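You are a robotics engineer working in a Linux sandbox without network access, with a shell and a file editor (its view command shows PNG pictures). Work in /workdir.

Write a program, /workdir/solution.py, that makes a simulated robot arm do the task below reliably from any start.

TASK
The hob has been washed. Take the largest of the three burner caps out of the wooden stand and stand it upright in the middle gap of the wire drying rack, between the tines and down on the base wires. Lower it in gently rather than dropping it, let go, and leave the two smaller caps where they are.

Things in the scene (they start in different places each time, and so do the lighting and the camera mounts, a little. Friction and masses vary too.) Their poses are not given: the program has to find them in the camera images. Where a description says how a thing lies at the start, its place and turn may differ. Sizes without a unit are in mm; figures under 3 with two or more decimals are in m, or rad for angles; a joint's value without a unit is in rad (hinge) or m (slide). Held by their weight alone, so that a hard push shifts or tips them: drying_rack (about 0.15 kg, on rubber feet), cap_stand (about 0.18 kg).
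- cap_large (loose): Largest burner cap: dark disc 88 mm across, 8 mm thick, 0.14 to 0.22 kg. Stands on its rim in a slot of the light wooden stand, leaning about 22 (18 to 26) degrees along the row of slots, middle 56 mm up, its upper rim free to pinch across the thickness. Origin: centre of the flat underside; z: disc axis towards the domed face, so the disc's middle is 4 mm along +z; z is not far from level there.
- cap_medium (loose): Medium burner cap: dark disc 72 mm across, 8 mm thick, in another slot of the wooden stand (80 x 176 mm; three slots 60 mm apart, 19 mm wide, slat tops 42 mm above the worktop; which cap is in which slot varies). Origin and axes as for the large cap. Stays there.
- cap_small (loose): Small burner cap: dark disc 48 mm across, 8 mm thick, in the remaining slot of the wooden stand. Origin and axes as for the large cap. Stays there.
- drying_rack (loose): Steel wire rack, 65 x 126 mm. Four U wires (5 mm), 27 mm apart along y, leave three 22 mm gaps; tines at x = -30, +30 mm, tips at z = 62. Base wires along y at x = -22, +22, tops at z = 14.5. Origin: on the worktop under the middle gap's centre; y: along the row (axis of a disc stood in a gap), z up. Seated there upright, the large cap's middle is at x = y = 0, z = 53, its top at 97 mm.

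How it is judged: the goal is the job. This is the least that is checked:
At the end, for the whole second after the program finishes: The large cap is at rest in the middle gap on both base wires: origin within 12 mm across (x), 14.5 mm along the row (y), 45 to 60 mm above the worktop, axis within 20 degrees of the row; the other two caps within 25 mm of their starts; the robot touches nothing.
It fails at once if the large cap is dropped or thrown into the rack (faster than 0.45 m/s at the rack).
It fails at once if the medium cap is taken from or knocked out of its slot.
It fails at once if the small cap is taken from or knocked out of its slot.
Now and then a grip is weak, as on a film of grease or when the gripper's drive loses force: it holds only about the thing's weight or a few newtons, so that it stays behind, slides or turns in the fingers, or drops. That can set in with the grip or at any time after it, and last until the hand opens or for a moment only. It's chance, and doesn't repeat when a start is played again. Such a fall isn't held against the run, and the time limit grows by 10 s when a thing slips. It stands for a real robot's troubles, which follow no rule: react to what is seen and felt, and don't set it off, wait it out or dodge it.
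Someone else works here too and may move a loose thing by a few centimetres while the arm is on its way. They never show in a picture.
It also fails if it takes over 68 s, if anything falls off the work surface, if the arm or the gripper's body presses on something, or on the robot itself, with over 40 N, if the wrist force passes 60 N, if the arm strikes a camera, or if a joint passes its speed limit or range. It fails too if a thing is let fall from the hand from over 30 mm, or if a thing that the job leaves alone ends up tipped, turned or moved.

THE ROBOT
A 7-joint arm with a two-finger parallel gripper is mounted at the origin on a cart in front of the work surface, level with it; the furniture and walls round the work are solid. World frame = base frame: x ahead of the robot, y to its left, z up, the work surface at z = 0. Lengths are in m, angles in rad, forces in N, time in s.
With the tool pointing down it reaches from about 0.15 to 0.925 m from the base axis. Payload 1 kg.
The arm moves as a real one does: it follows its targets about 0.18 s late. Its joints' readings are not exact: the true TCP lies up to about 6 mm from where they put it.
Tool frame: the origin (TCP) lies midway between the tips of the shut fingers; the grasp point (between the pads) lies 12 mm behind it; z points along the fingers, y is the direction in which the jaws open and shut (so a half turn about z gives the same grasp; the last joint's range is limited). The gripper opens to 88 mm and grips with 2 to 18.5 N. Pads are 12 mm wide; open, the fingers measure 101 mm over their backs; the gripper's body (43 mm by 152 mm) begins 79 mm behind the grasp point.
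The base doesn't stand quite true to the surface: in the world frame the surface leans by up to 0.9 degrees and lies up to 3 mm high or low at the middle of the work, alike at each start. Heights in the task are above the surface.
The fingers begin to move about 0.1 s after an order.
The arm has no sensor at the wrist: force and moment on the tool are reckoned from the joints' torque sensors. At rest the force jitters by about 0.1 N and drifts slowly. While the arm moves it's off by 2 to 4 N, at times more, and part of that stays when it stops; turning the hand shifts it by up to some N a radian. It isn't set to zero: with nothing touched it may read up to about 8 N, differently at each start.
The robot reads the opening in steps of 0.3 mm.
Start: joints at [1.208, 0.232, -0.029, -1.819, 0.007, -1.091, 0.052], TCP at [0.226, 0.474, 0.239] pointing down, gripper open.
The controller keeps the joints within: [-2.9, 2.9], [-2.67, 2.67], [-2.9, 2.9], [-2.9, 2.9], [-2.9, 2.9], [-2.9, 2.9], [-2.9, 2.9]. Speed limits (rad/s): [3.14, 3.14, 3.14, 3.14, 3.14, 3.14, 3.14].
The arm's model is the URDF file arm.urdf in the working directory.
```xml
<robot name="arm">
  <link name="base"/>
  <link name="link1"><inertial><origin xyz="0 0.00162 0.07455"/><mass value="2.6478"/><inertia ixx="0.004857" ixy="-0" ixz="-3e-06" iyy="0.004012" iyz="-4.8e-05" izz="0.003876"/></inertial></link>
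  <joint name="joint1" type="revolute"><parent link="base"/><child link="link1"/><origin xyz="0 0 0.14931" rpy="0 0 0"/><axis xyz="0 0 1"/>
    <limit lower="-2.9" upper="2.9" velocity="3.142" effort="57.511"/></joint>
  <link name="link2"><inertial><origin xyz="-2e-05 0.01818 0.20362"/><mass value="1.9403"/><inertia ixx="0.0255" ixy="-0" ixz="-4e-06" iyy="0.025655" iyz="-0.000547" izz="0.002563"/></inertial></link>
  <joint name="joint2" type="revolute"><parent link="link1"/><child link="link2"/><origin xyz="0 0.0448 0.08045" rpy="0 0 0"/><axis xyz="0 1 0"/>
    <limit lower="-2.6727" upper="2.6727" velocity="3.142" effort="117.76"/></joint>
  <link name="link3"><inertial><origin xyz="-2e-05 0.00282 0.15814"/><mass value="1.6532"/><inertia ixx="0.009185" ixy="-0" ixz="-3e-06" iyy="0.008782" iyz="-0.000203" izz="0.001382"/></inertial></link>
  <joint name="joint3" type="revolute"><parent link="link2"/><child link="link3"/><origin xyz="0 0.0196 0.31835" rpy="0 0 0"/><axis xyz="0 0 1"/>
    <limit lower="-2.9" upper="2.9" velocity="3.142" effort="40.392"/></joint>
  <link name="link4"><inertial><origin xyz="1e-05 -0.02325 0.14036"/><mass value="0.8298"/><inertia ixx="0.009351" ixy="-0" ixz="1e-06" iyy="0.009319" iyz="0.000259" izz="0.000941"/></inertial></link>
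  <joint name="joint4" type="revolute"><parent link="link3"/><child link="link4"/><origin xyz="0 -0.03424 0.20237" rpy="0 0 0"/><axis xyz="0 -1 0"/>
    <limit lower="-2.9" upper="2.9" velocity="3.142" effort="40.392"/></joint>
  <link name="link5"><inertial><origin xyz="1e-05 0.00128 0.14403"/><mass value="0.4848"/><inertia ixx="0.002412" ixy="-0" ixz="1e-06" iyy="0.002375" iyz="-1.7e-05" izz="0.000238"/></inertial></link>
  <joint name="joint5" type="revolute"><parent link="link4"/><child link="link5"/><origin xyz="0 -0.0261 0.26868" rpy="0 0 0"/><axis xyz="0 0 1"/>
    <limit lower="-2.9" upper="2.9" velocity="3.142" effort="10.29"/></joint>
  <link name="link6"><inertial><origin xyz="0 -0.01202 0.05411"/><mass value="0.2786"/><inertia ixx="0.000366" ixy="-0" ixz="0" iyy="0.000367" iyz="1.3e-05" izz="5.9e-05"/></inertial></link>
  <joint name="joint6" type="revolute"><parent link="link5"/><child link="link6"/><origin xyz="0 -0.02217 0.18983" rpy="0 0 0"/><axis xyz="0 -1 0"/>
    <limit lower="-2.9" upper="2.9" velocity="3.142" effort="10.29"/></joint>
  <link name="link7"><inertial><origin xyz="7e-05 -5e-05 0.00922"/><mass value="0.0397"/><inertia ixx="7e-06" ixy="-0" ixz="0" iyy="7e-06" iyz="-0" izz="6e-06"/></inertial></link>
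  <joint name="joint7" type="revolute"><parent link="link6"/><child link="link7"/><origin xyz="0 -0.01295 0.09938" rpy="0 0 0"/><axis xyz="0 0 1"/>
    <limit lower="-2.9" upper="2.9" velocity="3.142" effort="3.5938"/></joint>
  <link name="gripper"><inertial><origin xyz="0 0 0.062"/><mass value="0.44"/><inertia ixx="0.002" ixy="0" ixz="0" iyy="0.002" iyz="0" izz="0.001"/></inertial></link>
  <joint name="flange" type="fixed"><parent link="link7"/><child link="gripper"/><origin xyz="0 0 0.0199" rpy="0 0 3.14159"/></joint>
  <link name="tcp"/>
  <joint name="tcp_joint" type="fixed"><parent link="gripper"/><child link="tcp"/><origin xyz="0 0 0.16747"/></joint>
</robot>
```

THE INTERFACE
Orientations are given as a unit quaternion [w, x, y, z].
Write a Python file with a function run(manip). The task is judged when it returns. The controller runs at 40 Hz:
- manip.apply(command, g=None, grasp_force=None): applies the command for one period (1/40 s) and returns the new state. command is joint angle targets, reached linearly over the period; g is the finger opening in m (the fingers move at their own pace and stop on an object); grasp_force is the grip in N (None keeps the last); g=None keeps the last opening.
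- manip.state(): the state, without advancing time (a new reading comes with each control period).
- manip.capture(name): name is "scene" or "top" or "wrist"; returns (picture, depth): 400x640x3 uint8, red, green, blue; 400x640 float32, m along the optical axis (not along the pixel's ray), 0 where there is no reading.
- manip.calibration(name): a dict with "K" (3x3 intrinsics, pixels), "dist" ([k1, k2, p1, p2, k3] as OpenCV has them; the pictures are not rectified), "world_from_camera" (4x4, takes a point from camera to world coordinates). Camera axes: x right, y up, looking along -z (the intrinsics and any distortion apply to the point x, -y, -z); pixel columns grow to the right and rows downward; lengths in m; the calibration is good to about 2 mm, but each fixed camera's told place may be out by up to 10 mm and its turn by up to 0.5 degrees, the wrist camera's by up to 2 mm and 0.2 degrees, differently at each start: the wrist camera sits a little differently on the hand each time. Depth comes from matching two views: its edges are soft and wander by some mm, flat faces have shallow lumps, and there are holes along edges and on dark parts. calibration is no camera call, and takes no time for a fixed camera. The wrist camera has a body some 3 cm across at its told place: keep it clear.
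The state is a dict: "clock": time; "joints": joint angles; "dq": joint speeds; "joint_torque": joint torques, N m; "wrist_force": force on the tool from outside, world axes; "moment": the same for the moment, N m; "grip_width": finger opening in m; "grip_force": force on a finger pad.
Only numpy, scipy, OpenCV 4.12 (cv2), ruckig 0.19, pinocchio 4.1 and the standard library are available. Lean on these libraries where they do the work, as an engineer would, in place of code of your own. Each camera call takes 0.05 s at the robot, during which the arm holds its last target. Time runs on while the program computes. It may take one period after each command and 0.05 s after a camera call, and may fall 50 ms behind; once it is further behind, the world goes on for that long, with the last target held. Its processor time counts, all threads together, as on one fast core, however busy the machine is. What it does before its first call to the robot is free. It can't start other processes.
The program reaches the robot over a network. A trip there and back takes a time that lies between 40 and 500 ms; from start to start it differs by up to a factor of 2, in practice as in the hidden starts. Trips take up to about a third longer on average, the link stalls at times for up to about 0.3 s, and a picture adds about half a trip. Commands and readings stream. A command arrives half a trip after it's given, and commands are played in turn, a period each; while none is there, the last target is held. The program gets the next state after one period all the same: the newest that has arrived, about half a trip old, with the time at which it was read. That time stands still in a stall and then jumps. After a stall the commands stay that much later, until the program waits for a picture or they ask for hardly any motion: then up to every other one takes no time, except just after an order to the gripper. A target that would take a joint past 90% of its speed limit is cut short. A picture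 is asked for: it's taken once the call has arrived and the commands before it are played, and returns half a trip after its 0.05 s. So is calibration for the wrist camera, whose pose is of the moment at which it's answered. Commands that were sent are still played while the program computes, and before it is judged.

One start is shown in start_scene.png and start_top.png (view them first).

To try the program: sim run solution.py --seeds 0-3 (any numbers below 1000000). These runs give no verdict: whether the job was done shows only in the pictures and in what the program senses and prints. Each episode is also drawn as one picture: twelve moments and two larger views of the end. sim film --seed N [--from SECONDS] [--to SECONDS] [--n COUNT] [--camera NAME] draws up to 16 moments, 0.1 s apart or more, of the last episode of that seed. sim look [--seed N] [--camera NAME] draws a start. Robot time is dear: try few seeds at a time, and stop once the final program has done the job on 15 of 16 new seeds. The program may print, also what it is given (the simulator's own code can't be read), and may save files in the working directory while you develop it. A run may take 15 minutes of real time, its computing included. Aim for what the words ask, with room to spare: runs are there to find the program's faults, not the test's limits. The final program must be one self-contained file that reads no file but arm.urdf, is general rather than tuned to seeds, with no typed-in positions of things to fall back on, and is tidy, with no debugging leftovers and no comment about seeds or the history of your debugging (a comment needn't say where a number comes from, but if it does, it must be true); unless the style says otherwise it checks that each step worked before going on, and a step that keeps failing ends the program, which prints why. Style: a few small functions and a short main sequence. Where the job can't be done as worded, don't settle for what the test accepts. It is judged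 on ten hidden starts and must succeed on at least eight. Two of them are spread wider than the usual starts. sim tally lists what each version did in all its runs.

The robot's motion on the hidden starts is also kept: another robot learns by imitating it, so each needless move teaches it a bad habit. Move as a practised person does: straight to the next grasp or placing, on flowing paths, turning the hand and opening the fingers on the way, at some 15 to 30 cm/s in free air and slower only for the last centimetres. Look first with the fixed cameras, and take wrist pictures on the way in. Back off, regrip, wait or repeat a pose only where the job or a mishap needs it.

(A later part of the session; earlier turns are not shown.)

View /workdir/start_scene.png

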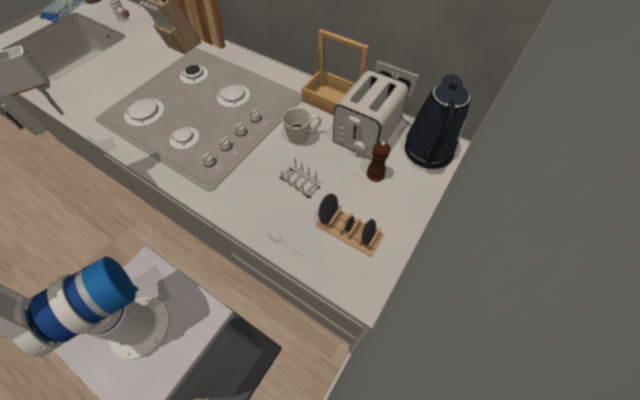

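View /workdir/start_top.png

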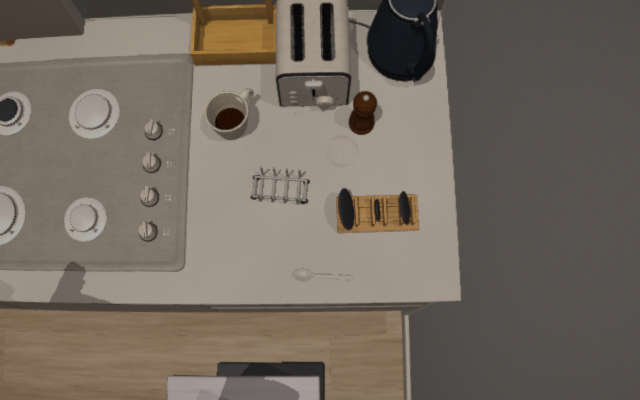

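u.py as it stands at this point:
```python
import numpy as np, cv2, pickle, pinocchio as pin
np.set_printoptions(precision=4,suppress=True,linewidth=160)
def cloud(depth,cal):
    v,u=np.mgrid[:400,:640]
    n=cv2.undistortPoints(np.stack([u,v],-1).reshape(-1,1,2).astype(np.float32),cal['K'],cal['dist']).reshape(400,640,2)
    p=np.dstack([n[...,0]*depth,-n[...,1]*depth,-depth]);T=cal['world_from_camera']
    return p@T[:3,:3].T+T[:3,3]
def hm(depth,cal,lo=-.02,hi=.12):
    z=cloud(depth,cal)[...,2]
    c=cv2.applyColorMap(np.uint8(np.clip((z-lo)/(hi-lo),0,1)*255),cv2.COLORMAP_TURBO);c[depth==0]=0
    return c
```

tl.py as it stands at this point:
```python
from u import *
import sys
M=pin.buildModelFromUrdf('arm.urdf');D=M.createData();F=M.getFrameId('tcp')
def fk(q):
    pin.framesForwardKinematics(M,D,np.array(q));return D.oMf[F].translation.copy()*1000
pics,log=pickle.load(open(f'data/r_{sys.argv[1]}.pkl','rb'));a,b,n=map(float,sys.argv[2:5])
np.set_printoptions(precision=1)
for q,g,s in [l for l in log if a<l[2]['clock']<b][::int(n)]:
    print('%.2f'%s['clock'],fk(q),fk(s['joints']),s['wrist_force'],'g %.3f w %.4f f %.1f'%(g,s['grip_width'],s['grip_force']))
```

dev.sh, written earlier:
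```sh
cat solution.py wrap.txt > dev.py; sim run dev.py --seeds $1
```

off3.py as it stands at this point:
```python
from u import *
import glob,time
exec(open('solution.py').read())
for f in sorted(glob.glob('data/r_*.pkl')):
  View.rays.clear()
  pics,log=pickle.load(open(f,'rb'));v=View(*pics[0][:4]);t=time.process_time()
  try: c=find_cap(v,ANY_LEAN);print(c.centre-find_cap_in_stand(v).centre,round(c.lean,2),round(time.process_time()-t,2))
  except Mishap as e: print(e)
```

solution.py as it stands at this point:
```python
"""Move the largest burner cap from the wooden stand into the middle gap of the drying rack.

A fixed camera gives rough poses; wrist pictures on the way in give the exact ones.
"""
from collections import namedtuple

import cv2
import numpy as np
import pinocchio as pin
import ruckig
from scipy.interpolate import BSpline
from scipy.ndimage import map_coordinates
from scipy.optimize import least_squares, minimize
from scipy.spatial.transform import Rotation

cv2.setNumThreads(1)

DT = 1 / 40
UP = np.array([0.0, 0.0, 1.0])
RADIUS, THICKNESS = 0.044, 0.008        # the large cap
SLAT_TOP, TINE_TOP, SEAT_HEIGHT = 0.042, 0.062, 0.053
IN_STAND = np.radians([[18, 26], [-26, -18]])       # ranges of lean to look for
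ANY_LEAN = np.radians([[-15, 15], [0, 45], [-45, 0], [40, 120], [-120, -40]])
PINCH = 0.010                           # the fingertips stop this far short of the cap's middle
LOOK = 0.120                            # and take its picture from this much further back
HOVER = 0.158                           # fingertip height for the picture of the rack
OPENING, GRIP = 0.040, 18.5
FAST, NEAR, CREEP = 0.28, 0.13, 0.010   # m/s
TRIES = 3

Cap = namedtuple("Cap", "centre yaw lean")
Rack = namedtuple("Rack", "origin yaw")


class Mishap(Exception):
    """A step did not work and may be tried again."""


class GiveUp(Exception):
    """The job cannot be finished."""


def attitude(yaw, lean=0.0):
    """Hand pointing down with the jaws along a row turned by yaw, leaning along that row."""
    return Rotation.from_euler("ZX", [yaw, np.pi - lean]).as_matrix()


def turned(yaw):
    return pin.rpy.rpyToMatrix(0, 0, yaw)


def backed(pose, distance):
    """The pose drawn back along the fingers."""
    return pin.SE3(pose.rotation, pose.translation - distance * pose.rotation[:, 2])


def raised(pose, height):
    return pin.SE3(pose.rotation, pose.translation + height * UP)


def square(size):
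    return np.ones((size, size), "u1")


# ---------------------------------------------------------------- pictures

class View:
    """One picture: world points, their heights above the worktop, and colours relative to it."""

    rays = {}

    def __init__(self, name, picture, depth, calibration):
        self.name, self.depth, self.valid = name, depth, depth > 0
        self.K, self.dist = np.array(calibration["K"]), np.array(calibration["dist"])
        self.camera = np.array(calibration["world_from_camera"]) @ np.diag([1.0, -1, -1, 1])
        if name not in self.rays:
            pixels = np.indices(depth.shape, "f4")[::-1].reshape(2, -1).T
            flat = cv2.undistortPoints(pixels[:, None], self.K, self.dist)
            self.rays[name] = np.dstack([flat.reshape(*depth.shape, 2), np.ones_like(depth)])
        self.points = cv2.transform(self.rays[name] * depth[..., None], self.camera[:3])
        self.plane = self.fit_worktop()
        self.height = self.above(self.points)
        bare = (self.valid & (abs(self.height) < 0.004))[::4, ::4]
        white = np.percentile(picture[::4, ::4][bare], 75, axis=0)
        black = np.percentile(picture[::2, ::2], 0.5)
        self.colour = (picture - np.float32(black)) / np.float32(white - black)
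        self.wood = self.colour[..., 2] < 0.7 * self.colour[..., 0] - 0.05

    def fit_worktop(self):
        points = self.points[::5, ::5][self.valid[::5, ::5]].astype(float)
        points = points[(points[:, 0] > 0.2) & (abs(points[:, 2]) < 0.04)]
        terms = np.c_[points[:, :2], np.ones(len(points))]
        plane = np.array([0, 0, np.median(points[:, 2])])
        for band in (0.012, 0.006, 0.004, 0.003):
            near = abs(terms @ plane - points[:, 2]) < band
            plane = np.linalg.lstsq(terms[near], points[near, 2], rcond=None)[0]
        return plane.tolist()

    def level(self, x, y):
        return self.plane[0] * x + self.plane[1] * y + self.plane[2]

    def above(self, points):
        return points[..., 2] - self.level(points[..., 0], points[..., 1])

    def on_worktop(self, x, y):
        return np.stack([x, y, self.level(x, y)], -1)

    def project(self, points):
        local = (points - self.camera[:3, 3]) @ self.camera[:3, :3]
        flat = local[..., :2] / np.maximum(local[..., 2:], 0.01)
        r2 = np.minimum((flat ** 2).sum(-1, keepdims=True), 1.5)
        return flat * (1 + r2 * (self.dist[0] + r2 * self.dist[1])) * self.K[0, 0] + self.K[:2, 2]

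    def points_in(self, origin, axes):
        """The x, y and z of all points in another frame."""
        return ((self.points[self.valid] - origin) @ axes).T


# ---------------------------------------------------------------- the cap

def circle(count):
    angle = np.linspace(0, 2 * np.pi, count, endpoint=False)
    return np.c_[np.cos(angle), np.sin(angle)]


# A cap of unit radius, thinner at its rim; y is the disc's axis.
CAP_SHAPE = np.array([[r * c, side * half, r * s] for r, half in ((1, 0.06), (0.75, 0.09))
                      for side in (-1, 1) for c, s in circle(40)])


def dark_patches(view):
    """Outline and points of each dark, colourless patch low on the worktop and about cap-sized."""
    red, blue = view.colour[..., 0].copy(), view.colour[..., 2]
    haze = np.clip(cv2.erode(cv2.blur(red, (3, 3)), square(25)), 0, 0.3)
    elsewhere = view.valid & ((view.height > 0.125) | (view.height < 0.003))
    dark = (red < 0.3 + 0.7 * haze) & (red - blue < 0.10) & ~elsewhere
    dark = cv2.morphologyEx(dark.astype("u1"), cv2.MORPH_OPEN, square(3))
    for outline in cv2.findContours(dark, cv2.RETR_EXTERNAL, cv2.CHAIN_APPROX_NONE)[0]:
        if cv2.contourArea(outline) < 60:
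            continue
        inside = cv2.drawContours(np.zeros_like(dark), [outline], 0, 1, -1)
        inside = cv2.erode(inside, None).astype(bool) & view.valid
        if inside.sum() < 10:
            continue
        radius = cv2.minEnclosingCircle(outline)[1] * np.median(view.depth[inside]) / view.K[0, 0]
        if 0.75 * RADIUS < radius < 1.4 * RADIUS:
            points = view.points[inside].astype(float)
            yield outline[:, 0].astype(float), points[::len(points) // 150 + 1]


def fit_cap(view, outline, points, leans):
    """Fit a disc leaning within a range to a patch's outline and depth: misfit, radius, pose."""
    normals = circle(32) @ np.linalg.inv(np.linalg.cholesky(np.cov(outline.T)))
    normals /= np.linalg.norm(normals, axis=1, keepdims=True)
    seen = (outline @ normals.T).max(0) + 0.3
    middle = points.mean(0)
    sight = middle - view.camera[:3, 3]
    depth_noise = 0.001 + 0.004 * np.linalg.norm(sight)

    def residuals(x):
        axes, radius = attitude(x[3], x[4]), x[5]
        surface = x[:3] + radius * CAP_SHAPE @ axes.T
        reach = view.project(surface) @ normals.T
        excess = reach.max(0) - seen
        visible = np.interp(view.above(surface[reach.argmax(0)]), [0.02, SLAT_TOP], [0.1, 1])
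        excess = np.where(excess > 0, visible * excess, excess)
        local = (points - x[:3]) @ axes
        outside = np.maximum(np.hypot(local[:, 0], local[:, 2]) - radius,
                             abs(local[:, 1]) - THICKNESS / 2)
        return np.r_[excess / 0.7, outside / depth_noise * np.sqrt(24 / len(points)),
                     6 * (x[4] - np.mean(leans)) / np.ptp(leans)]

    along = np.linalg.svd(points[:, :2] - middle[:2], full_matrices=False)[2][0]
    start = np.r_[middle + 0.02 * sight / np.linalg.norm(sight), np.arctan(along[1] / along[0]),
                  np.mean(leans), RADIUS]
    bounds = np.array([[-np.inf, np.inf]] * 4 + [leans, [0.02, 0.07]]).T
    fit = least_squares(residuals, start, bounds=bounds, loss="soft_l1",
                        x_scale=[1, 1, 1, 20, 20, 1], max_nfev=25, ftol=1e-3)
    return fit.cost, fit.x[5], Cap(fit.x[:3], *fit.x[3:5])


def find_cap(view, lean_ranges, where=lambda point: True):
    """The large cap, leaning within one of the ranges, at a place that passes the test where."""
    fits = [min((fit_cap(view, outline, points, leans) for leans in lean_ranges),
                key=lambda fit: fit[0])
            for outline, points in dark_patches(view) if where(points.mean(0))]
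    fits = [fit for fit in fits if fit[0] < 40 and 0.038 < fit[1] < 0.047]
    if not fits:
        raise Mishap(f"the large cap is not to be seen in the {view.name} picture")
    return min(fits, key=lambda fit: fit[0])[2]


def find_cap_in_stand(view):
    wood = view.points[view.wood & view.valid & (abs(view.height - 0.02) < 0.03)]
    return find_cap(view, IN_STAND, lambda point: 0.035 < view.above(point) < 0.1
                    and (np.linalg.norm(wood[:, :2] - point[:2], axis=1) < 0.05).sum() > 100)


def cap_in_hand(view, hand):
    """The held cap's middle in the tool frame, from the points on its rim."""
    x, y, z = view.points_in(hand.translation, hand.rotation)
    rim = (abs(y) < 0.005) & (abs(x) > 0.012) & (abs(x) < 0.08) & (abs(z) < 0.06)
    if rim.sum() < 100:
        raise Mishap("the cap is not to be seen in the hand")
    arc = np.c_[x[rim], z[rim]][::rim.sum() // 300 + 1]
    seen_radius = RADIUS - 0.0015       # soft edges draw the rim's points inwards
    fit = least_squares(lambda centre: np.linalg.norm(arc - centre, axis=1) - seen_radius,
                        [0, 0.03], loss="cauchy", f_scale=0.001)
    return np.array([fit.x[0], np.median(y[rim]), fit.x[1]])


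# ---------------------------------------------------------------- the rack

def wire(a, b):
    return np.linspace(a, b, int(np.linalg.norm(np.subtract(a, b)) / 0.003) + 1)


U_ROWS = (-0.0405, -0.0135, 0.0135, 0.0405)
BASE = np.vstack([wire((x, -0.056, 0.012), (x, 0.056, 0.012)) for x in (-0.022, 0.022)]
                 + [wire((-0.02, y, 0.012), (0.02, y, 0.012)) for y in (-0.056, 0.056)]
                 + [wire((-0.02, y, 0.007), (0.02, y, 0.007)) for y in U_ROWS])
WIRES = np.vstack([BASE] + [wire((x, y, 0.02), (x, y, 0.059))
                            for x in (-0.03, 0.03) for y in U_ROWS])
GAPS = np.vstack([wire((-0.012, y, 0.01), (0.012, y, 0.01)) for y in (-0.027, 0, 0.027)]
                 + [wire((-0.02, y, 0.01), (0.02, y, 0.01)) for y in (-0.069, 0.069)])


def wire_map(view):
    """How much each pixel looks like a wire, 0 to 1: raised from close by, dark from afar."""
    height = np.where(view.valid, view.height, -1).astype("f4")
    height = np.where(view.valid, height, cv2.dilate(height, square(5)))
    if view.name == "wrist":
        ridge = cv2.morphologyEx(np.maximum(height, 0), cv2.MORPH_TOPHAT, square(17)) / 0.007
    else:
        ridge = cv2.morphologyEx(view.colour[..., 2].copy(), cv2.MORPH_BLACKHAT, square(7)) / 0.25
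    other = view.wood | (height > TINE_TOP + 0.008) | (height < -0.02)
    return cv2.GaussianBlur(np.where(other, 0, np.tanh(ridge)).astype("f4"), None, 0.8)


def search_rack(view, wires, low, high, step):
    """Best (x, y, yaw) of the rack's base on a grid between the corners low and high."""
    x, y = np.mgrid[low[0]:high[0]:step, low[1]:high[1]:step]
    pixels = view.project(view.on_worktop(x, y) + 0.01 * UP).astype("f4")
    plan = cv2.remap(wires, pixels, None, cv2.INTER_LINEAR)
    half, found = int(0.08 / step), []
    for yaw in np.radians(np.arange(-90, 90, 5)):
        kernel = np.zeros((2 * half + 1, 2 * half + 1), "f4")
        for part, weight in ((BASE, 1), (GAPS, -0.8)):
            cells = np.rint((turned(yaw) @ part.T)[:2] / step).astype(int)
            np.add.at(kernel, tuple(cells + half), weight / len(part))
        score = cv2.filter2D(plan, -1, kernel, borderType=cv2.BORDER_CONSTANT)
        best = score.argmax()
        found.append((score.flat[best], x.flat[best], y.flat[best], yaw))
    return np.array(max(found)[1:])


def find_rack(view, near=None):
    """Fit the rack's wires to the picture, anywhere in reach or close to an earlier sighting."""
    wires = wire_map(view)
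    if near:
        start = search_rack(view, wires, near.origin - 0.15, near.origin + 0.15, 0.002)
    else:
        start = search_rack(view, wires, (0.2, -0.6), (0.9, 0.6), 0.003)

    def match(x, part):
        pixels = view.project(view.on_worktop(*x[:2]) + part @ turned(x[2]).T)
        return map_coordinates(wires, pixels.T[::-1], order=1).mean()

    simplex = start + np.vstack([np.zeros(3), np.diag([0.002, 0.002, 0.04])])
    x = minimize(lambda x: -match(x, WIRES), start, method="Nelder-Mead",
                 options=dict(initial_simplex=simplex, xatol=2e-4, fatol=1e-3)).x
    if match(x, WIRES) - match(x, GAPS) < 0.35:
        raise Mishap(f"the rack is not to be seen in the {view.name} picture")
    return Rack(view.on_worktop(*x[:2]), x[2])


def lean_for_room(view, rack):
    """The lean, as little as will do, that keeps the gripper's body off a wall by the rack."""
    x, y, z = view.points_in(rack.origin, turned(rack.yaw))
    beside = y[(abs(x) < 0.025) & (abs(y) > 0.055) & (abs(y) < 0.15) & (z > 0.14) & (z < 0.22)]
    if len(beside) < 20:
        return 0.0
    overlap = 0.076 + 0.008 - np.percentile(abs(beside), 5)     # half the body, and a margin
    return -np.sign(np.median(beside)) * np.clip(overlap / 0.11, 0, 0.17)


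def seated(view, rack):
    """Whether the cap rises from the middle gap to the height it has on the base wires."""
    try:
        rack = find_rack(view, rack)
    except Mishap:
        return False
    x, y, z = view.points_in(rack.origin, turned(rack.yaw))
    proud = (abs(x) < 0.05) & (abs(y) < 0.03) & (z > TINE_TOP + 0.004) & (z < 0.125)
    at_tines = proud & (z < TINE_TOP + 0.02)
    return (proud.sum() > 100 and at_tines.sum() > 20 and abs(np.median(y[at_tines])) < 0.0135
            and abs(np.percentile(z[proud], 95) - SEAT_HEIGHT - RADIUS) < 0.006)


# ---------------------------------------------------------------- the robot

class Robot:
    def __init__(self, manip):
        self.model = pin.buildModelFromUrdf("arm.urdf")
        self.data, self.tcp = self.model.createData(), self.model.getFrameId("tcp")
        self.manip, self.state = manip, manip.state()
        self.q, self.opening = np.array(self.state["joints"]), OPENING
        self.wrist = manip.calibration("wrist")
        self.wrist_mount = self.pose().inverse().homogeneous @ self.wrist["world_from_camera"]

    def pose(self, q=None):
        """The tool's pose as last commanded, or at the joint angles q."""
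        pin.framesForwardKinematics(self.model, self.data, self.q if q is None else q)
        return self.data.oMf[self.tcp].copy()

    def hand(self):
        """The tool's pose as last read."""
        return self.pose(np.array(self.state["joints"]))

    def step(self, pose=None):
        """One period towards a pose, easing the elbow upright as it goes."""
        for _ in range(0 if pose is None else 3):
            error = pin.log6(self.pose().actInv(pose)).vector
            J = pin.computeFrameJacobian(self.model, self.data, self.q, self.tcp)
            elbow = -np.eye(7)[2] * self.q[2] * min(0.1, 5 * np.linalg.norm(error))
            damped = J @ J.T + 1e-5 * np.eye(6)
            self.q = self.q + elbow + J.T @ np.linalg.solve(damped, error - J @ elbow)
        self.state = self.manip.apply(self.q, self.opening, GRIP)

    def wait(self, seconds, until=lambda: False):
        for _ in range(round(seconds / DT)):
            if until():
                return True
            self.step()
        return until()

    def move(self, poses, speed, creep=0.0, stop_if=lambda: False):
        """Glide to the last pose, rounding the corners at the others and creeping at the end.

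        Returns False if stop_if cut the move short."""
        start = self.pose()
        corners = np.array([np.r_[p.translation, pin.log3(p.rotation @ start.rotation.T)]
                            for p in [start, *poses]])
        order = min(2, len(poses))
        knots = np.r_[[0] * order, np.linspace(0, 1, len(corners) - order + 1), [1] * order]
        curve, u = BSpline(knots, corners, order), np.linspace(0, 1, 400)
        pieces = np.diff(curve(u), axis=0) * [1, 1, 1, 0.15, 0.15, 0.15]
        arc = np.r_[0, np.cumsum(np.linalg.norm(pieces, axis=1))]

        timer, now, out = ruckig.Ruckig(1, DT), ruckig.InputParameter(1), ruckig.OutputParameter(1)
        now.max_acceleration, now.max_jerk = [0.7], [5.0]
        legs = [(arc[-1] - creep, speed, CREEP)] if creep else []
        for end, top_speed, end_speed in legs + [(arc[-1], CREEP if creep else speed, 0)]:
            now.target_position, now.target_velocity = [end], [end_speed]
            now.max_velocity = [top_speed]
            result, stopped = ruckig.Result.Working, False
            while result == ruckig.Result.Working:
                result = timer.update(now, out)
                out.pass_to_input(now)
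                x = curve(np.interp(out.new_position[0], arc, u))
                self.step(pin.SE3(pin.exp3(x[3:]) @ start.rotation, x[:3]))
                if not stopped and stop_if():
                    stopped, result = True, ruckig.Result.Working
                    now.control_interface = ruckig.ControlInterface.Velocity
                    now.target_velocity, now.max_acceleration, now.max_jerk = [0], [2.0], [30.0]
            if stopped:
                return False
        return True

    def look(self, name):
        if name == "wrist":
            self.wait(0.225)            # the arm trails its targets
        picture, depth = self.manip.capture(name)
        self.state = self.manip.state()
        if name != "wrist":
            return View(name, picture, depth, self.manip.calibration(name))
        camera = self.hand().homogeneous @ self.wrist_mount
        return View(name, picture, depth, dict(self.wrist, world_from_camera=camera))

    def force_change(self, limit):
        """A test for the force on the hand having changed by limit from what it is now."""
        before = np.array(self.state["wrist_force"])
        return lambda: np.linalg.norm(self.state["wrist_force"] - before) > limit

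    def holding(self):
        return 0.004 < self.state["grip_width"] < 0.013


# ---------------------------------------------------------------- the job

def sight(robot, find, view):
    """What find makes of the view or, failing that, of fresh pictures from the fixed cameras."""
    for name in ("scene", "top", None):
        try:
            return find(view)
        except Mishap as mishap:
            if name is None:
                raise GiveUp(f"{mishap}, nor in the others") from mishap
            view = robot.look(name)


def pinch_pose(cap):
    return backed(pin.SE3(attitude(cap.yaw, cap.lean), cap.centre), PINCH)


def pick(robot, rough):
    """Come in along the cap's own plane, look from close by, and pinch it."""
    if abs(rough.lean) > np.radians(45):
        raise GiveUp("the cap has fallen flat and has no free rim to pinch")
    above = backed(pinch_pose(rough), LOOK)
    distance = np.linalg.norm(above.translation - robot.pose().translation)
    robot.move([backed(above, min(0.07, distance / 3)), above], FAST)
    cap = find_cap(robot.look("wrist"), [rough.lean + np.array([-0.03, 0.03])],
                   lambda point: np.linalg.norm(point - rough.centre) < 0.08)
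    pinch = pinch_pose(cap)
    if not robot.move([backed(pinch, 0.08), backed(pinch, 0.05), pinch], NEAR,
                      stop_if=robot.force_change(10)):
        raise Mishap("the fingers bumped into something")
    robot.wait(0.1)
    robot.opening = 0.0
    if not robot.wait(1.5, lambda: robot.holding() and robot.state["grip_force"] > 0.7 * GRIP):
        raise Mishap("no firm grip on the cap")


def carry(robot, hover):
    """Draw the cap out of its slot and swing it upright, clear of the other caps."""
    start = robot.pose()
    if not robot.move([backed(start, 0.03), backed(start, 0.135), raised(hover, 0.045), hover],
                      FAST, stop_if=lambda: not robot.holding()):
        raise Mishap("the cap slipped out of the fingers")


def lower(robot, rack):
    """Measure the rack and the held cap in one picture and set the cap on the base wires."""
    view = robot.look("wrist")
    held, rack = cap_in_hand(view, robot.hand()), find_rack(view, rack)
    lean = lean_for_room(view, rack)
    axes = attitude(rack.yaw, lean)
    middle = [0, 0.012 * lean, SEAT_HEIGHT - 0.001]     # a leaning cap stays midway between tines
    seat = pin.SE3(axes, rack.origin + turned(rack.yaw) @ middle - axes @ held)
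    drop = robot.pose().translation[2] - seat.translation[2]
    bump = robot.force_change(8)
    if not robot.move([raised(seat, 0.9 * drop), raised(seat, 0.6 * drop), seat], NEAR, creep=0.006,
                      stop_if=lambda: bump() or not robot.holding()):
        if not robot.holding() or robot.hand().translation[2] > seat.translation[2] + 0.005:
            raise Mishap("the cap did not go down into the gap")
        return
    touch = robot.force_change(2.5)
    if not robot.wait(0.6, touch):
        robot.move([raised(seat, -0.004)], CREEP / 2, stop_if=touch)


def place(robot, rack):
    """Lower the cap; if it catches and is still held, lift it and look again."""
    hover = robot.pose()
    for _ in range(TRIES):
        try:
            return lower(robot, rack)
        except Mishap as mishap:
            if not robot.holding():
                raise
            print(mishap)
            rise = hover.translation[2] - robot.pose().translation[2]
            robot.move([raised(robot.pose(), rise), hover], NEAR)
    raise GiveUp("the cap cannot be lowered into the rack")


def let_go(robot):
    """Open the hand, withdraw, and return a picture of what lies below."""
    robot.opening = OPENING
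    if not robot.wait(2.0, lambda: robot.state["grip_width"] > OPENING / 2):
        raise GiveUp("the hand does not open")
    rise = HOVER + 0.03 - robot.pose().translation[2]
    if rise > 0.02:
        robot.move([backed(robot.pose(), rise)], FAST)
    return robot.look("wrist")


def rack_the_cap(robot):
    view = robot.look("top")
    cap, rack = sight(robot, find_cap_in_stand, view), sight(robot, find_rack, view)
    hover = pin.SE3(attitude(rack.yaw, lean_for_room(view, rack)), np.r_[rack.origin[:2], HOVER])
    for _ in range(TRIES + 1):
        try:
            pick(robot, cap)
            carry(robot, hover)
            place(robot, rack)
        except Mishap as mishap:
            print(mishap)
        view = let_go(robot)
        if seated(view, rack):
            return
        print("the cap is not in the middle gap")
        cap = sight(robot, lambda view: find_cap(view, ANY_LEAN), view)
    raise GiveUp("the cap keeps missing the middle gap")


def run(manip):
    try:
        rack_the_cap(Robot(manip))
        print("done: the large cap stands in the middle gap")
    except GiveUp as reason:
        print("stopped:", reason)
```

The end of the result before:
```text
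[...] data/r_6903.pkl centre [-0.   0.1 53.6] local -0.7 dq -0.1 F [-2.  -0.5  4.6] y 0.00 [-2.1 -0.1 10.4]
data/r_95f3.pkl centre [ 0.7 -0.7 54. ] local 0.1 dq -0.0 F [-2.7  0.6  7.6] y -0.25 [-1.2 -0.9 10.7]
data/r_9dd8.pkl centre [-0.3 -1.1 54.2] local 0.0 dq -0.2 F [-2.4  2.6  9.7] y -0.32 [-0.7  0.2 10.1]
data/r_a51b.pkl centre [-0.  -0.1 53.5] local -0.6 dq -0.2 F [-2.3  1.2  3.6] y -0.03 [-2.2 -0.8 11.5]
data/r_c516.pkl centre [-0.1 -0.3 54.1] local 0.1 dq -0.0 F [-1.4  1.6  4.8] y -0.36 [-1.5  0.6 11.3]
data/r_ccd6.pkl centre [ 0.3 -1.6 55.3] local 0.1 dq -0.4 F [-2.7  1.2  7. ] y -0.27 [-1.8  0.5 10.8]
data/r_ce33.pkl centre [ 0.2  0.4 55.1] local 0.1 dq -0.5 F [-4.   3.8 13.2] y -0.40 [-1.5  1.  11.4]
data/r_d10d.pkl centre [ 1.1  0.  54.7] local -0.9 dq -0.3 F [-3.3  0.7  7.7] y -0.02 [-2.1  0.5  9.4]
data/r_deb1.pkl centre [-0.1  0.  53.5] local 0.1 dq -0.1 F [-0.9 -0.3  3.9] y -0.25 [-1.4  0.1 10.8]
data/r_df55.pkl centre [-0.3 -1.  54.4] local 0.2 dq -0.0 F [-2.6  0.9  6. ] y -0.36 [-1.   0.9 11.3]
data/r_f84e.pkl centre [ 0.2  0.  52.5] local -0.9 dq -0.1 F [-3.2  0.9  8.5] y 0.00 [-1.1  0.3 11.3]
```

```bash
cd /workdir; python3 - <<'E'
s=open('solution.py').read()
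a=s.index('def lean_for_room');b=s.index('def seated')
s=s[:a]+'''def dodge(view, rack, hand, margin):
    """How far along the row the gripper's body must give way to a wall beside the rack."""
    x, y, z = view.points_in(rack.origin, turned(rack.yaw))
    from_hand = np.hypot(*view.points_in(hand.translation, hand.rotation)[:2])
    beside = y[(abs(x) < 0.025) & (abs(y) < 0.15) & (z > 0.14) & (z < 0.21) & (from_hand > 0.055)]
    if len(beside) < 20:
        return 0.0
    overlap = HALF_BODY + margin - np.percentile(abs(beside), 5)
    return -np.sign(np.median(beside)) * max(overlap, 0)


def seat_pose(rack, held, aside):
    """The tool's pose with the cap on the base wires and the gripper's body set aside.

    The gap's free width is used first; the hand leans about the tine tips only for the rest."""
    shift = np.clip(aside, -0.004, 0.004)
    lean = np.clip((aside - shift) / (BODY_BACK + PINCH + SEAT_HEIGHT - TINE_TOP), -0.14, 0.14)
    middle = [0, shift - lean * (TINE_TOP - SEAT_HEIGHT), SEAT_HEIGHT]
    axes = attitude(rack.yaw, lean)
    return pin.SE3(axes, rack.origin + turned(rack.yaw) @ middle - axes @ held)


'''+s[b:]
s=s.replace("OPENING, GRIP =","HALF_BODY, BODY_BACK = 0.076, 0.091     # the gripper's body: half its width, its start from the tips\nOPENING, GRIP =")
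s=s.replace('''    lean = lean_for_room(view, rack)
    axes = attitude(rack.yaw, lean)
    middle = [0, 0.012 * lean, SEAT_HEIGHT - 0.001]     # a leaning cap stays midway between tines
    seat = pin.SE3(axes, rack.origin + turned(rack.yaw) @ middle - axes @ held)
''','''    seat = seat_pose(rack, held, dodge(view, rack, robot.hand(), 0.005))
''')
s=s.replace('''    hover = pin.SE3(attitude(rack.yaw, lean_for_room(view, rack)), np.r_[rack.origin[:2], HOVER])
''','''    over = rack.origin + turned(rack.yaw)[:, 1] * dodge(view, rack, robot.hand(), 0.02)
    hover = pin.SE3(attitude(rack.yaw), np.r_[over[:2], HOVER])
''')
s=s.replace('''    return Rack(view.on_worktop(*x[:2]), x[2])''','''    origin = view.on_worktop(*x[:2])
    around = view.height[np.linalg.norm(view.points - origin, axis=-1) < 0.1]
    return Rack(origin + np.median(around[abs(around) < 0.003]) * UP, x[2])''')
s=s.replace('''    at_tines = proud & (z < TINE_TOP + 0.02)
    return (proud.sum() > 100 and at_tines.sum() > 20 and abs(np.median(y[at_tines])) < 0.0135
            and abs(np.percentile(z[proud], 95) - SEAT_HEIGHT - RADIUS) < 0.006)
''','''    at_tines, at_top = proud & (z < TINE_TOP + 0.02), proud & (z > TINE_TOP + 0.025)
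    return (min(at_tines.sum(), at_top.sum()) > 20
            and abs(np.median(y[at_tines])) < 0.0135 and abs(np.median(y[at_top])) < 0.018
            and abs(np.percentile(z[proud], 95) - SEAT_HEIGHT - RADIUS) < 0.007)
''')
s=s.replace('"""Whether the cap rises from the middle gap to the height it has on the base wires."""','"""Whether the cap stands in the middle gap, as high as it does on the base wires."""')
s=s.replace("camera = self.hand().homogeneous @ self.wrist_mount","then = np.array(self.state[\"joints\"]) - 0.05 * np.array(self.state[\"dq\"])  # at the exposure\n        camera = self.pose(then).homogeneous @ self.wrist_mount")
open('solution.py','w').write(s)
E
sed -i "s/^_spy('lean_for_room'.*/_spy('dodge', lambda a, r: r and print('    dodge', round(r, 4)))/" spy.txt
cat > off5.py <<'E'
from u import *
import glob
exec(open('solution.py').read())
M=pin.buildModelFromUrdf('arm.urdf');D=M.createData();F=M.getFrameId('tcp')
def fk(q): pin.framesForwardKinematics(M,D,np.array(q));return D.oMf[F].copy()
for f in sorted(glob.glob('data/r_*.pkl')):
  View.rays.clear()
  pics,log=pickle.load(open(f,'rb'));v=View(*pics[0][:4]);r=find_rack(v);o=[dodge(v,r,fk(pics[0][4]['joints']),.02)]
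  for p in pics[2:]:
    if p[0]=='wrist' and p[4]['grip_force']>5:
      v=View(*p[:4]);r2=find_rack(v,r);o+=[dodge(v,Rack(r2.origin+[0,d,0],r2.yaw),fk(p[4]['joints']),.005) for d in (0,.04)]
  print(f,np.array(o),seated(View(*pics[-1][:4]),r))
E
OMP_NUM_THREADS=1 python3 off5.py; cat solution.py spy.txt wrap.txt > dev.py; sim run dev.py --seeds 13; OMP_NUM_THREADS=1 python3 -c "
from u import *
exec(open('solution.py').read())
for k in ('ce33',):
  View.rays.clear();pics,log=pickle.load(open(f'data/r_{k}.pkl','rb'));r=find_rack(View(*pics[0][:4]));v=View(*pics[-1][:4]);r=find_rack(v,r)
  x,y,z=v.points_in(r.origin,turned(r.yaw));p=(abs(x)<.05)&(abs(y)<.03)&(z>.066)&(z<.125)
  print(k,np.median(y[p&(z<.082)]),np.median(y[p&(z>.088)]),np.percentile(z[p],95),np.polyfit(z[p],y[p],1))
";python3 tl.py ce33 8.6 11 5
```

```text
data/r_080b.pkl [0. 0. 0. 0. 0.] True
data/r_0b20.pkl [0. 0. 0.] True
data/r_1fc0.pkl [0. 0. 0.] True
data/r_44b9.pkl [0. 0. 0.] True
data/r_5782.pkl [0. 0. 0.] True
data/r_5917.pkl [0. 0. 0.] True
data/r_6565.pkl [0. 0. 0.] True
data/r_6903.pkl [0. 0. 0.] True
data/r_95f3.pkl [0. 0. 0.] True
data/r_9dd8.pkl [0. 0. 0. 0. 0.] True
data/r_a51b.pkl [0. 0. 0.] True
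data/r_c516.pkl [0. 0. 0.] True
data/r_ccd6.pkl [0. 0. 0.] True
data/r_ce33.pkl [0.     0.0096 0.    ] True
data/r_d10d.pkl [0. 0. 0.] True
data/r_deb1.pkl [0. 0. 0.] True
data/r_df55.pkl [0. 0. 0.] True
data/r_f84e.pkl [0. 0. 0.] True
seed 13: ran (13.18 s, 0.4 s of it while the program computed)
  peaks (forces smoothed over 0.04 s; joint_speed as a share of its limit): {'wrist_N': 10.04, 'joint_speed': 0.3}; upsets: ['drying_rack was moved 32 mm at 6.9 s']
  printed:
      t=0.20 top
        fit top 3.5 34.5 [ 0.5378 -0.1626  0.0596] -0.337 0.366
        fit top 15.2 34.8 [ 0.5365 -0.1614  0.0672] -0.151 -0.452
        fit top 2.4 42.4 [ 0.5613 -0.1034  0.0622] -0.333 0.365
        rack top [ 0.4663 -0.3557  0.0085] -0.175
      t=3.81 wrist
        fit wrist 6.4 41.8 [ 0.5592 -0.1082  0.0653] -0.359 0.358
      t=8.06 wrist
        held [-0.0019  0.0009  0.0109]
        rack wrist [ 0.45   -0.3961  0.0061] -0.176
        dodge 0.0096
      t=11.76 wrist
        rack wrist [ 0.4486 -0.3963  0.0077] -0.174
    done: the large cap stands in the middle gap
    log ce33
seed 13 drawn, picture: /workdir/pics/film_28_13.png
1 run
ce33 0.0030424910190236685 0.0006946217048490334 0.09600537899237507 [-0.078   0.0078]
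8.62 [ 455.3 -384.7  146.6] [ 466.1 -359.   156.8] [1.8 9.4 0.8] g 0.000 w 0.0081 f 18.4
8.73 [ 452.8 -391.4  133.2] [ 462.3 -368.6  153.7] [2.5 7.7 1.3] g 0.000 w 0.0081 f 18.4
8.86 [ 452.8 -391.4  117. ] [ 456.9 -381.4  147.3] [1.2 9.1 1.2] g 0.000 w 0.0081 f 18.4
8.99 [ 452.8 -391.4  100.7] [ 453.6 -389.1  134.5] [2.5 8.2 0.8] g 0.000 w 0.0081 f 18.4
9.12 [ 452.8 -391.4   85.3] [ 452.8 -390.8  119. ] [2.  9.3 1.2] g 0.000 w 0.0081 f 18.4
9.24 [ 452.8 -391.4   77.3] [ 452.4 -391.5  103.2] [ 1.6  8.2 -1.1] g 0.000 w 0.0081 f 18.4
9.37 [ 452.8 -391.4   75.5] [ 451.8 -391.9   88.6] [ 1.5  7.5 -1.9] g 0.000 w 0.0081 f 18.4
9.49 [ 452.8 -391.4   74.3] [ 451.8 -391.8   79.8] [ 1.1  8.  -0.7] g 0.000 w 0.0081 f 18.4
9.62 [ 452.8 -391.4   73. ] [ 452.5 -391.7   76.7] [ 1.8  7.9 -0.2] g 0.000 w 0.0081 f 18.4
9.75 [ 452.8 -391.4   71.8] [ 452.8 -391.7   75. ] [2.2 7.6 0.2] g 0.000 w 0.0081 f 18.4
9.87 [ 452.8 -391.4   70.5] [ 452.8 -391.6   73.6] [2.4 8.  0.5] g 0.000 w 0.0081 f 18.4
9.99 [ 452.8 -391.4   70. ] [ 452.7 -391.8   72.9] [1.  9.  6.1] g 0.000 w 0.0081 f 18.4
10.12 [ 452.8 -391.4   70. ] [ 452.9 -392.    72.7] [-0.4 10.5 11.2] g 0.040 w 0.0081 f 18.4
10.23 [ 452.8 -391.4   70. ] [ 452.8 -392.2   72.6] [-1.  10.6 11.6] g 0.040 w 0.0081 f 18.4
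10.37 [ 452.8 -391.4   70. ] [ 453.1 -392.1   70.6] [2.  8.7 1.8] g 0.040 w 0.0242 f 0.0
10.49 [ 452.8 -391.2   72.8] [ 452.8 -391.8   69.9] [1.9 8.4 1.9] g 0.040 w 0.0385 f 0.0
10.62 [ 452.9 -390.5   85.2] [ 452.8 -391.7   69.8] [1.9 8.3 1.9] g 0.040 w 0.0399 f 0.0
10.75 [ 453.2 -389.1  108.4] [ 451.2 -390.4   71.8] [ 2.3  8.6 -0. ] g 0.040 w 0.0399 f 0.0
10.87 [ 453.5 -387.3  138.1] [ 451.1 -389.8   83. ] [2.8 9.3 0.1] g 0.040 w 0.0399 f 0.0
10.99 [ 453.8 -385.8  164.8] [ 451.9 -389.5  105.2] [2.1 9.5 0.9] g 0.040 w 0.0399 f 0.0
```

```bash
cd /workdir; sim run solution.py --seeds 100-107 | grep -v drawn
```

```text
seed 100: ran (13.68 s, 0.59 s of it while the program computed)
  peaks (forces smoothed over 0.04 s; joint_speed as a share of its limit): {'wrist_N': 2.38, 'joint_speed': 0.29}
  printed:
    done: the large cap stands in the middle gap
seed 101: ran (18.49 s, 0.79 s of it while the program computed)
  peaks (forces smoothed over 0.04 s; joint_speed as a share of its limit): {'wrist_N': 4.99, 'joint_speed': 0.44}
  printed:
    the cap slipped out of the fingers
    the cap is not in the middle gap
    done: the large cap stands in the middle gap
seed 102: ran (13.78 s, 0.58 s of it while the program computed)
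  peaks (forces smoothed over 0.04 s; joint_speed as a share of its limit): {'wrist_N': 7.19, 'joint_speed': 0.19}; upsets: ['drying_rack was moved 26 mm at 3.2 s']
  printed:
    done: the large cap stands in the middle gap
seed 103: ran (13.3 s, 0.63 s of it while the program computed)
  peaks (forces smoothed over 0.04 s; joint_speed as a share of its limit): {'wrist_N': 6.01, 'joint_speed': 0.49}; upsets: ['drying_rack was moved 18 mm at 4.7 s']
  printed:
    done: the large cap stands in the middle gap
seed 104: ran (12.72 s, 0.47 s of it while the program computed)
  peaks (forces smoothed over 0.04 s; joint_speed as a share of its limit): {'wrist_N': 4.32, 'joint_speed': 0.25}
  printed:
    done: the large cap stands in the middle gap
seed 105: ran (12.98 s, 0.5 s of it while the program computed)
  peaks (forces smoothed over 0.04 s; joint_speed as a share of its limit): {'wrist_N': 5.16, 'joint_speed': 0.27}; upsets: ['drying_rack was moved 29 mm at 3.2 s']
  printed:
    done: the large cap stands in the middle gap
seed 106: ran (13.4 s, 0.44 s of it while the program computed)
  peaks (forces smoothed over 0.04 s; joint_speed as a share of its limit): {'wrist_N': 7.34, 'joint_speed': 0.4}
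  printed:
    done: the large cap stands in the middle gap
seed 107: ran (13.45 s, 0.45 s of it while the program computed)
  peaks (forces smoothed over 0.04 s; joint_speed as a share of its limit): {'wrist_N': 6.69, 'joint_speed': 0.17}
  printed:
    done: the large cap stands in the middle gap
8 run
```

```bash
cd /workdir; sim run solution.py --seeds 108-115 | grep -v drawn; python3 -c "
import cv2,glob,numpy as np
o=[]
for s in range(100,116):
  im=cv2.imread(sorted(glob.glob(f'pics/film_*_{s}.png'))[-1])[675:]
  t=np.hstack([im[100:350,190:440],im[50:350,780:1080][:250,:]]);cv2.putText(t,str(s),(3,20),0,.7,(0,0,255),2);o.append(t)
cv2.imwrite('m.png',np.vstack([np.hstack(o[i:i+4]) for i in range(0,16,4)]))"
```

View /workdir/m.png

```text
seed 108: ran (13.9 s, 0.62 s of it while the program computed)
  peaks (forces smoothed over 0.04 s; joint_speed as a share of its limit): {'wrist_N': 6.99, 'joint_speed': 0.23}; upsets: ['drying_rack was moved 27 mm at 3.2 s']
  printed:
    done: the large cap stands in the middle gap
seed 109: ran (13.41 s, 0.53 s of it while the program computed)
  peaks (forces smoothed over 0.04 s; joint_speed as a share of its limit): {'wrist_N': 3.74, 'joint_speed': 0.27}
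  printed:
    done: the large cap stands in the middle gap
seed 110: ran (13.76 s, 0.64 s of it while the program computed)
  peaks (forces smoothed over 0.04 s; joint_speed as a share of its limit): {'wrist_N': 5.35, 'joint_speed': 0.22}
  printed:
    done: the large cap stands in the middle gap
seed 111: ran (13.25 s, 0.51 s of it while the program computed)
  peaks (forces smoothed over 0.04 s; joint_speed as a share of its limit): {'wrist_N': 4.96, 'joint_speed': 0.2}
  printed:
    done: the large cap stands in the middle gap
seed 112: ran (13.38 s, 0.53 s of it while the program computed)
  peaks (forces smoothed over 0.04 s; joint_speed as a share of its limit): {'wrist_N': 8.3, 'joint_speed': 0.19}
  printed:
    done: the large cap stands in the middle gap
seed 113: ran (13.03 s, 0.47 s of it while the program computed)
  peaks (forces smoothed over 0.04 s; joint_speed as a share of its limit): {'wrist_N': 5.92, 'joint_speed': 0.25}
  printed:
    done: the large cap stands in the middle gap
seed 114: ran (13.42 s, 0.49 s of it while the program computed)
  peaks (forces smoothed over 0.04 s; joint_speed as a share of its limit): {'wrist_N': 6.31, 'joint_speed': 0.39}
  printed:
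    done: the large cap stands in the middle gap
seed 115: ran (14.5 s, 0.44 s of it while the program computed)
  peaks (forces smoothed over 0.04 s; joint_speed as a share of its limit): {'wrist_N': 2.93, 'joint_speed': 0.44}
  printed:
    done: the large cap stands in the middle gap
8 run
```

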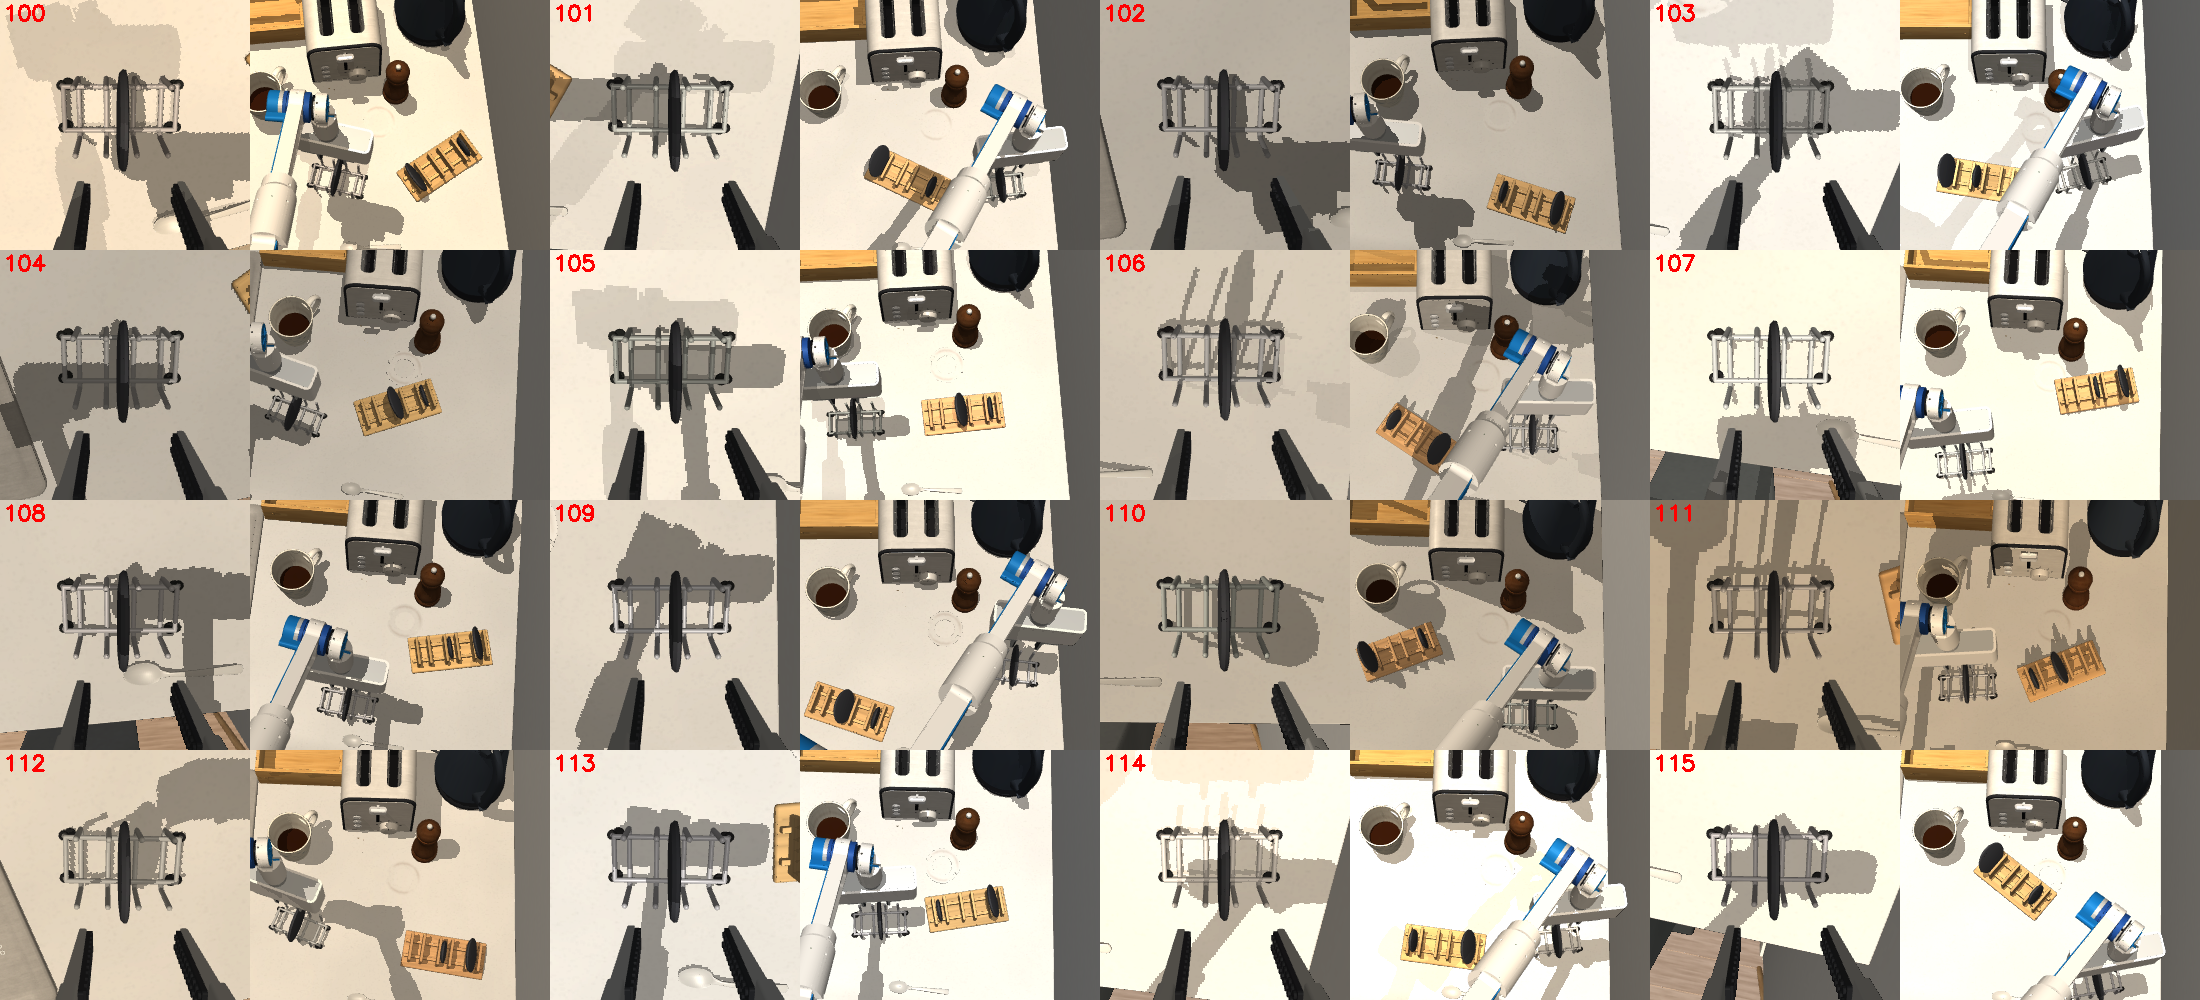

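```bash
cd /workdir; sim film --seed 101 --from 5.5 --to 9.5 --n 12 --camera wrist; sim tally solution.py; rm -rf data dev.py dev.sh grab*.py off*.py tl.py u.py *.txt m*.png n?.png __pycache__; ls; grep -n -i "seed\|debug" solution.py; wc -l solution.py; cp $(ls -t pics/* | head -1) /tmp/f.png
```

View /tmp/f.png

```text
picture: /workdir/pics/part_0_101.png
version 1, grab.py: 6 runs, on seeds 0-5; peak wrist force 0 N, highest fall 0 mm, largest shift of a thing to be left alone 0 mm
version 2, grab2.py: 2 runs, on seeds 2-3; peak wrist force 0 N, highest fall 0 mm, largest shift of a thing to be left alone 0 mm
version 3, dev.py: 4 runs, on seeds 0-3; peak wrist force 10 N, highest fall 0 mm, largest shift of a thing to be left alone 15 mm
version 4, dev.py: 12 runs, on seeds 4-15; peak wrist force 10 N, highest fall 0 mm, largest shift of a thing to be left alone 9 mm
version 5, dev.py: 1 runs, on seeds 13; peak wrist force 12 N, highest fall 0 mm, largest shift of a thing to be left alone 0 mm
version 6, dev.py: 1 runs, on seeds 20; peak wrist force 10 N, highest fall 0 mm, largest shift of a thing to be left alone 0 mm
version 7, dev.py: 1 runs, on seeds 21; peak wrist force 33 N, highest fall 0 mm, largest shift of a thing to be left alone 0 mm
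version 8, dev.py: 1 runs, on seeds 13; peak wrist force 10 N, highest fall 0 mm, largest shift of a thing to be left alone 0 mm
version 9, solution.py as it stands: 16 runs, on seeds 100-115; peak wrist force 8 N, highest fall 0 mm, largest shift of a thing to be left alone 12 mm
arm.urdf
pics
solution.py
start_scene.png
start_top.png
518 solution.py
```

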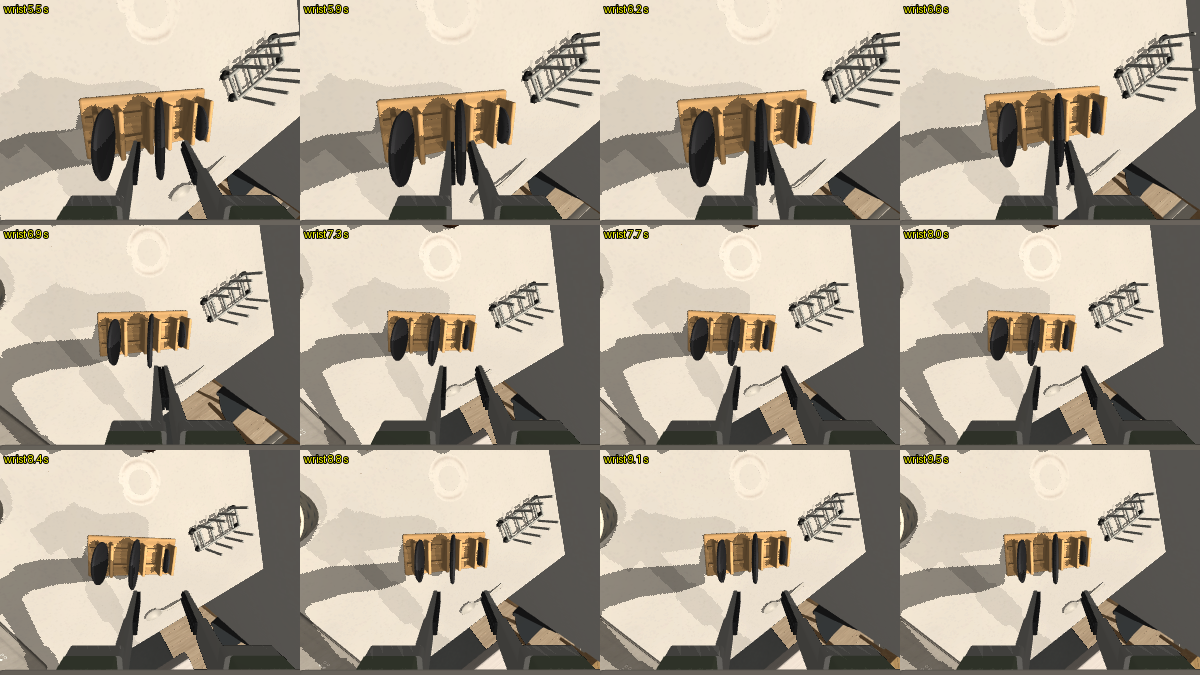

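```bash
cd /workdir; mkdir -p /tmp/c; for s in 0 1 2 3 $(seq 100 115); do p=$(sim film --seed $s --n 2 --camera top | sed 's/picture: //'); cp $p /tmp/c/$s.png; done; python3 -c "
import cv2;print(cv2.imread('/tmp/c/0.png').shape)"
```

View /tmp/c/0.png

```text
(450, 1200, 3)
```

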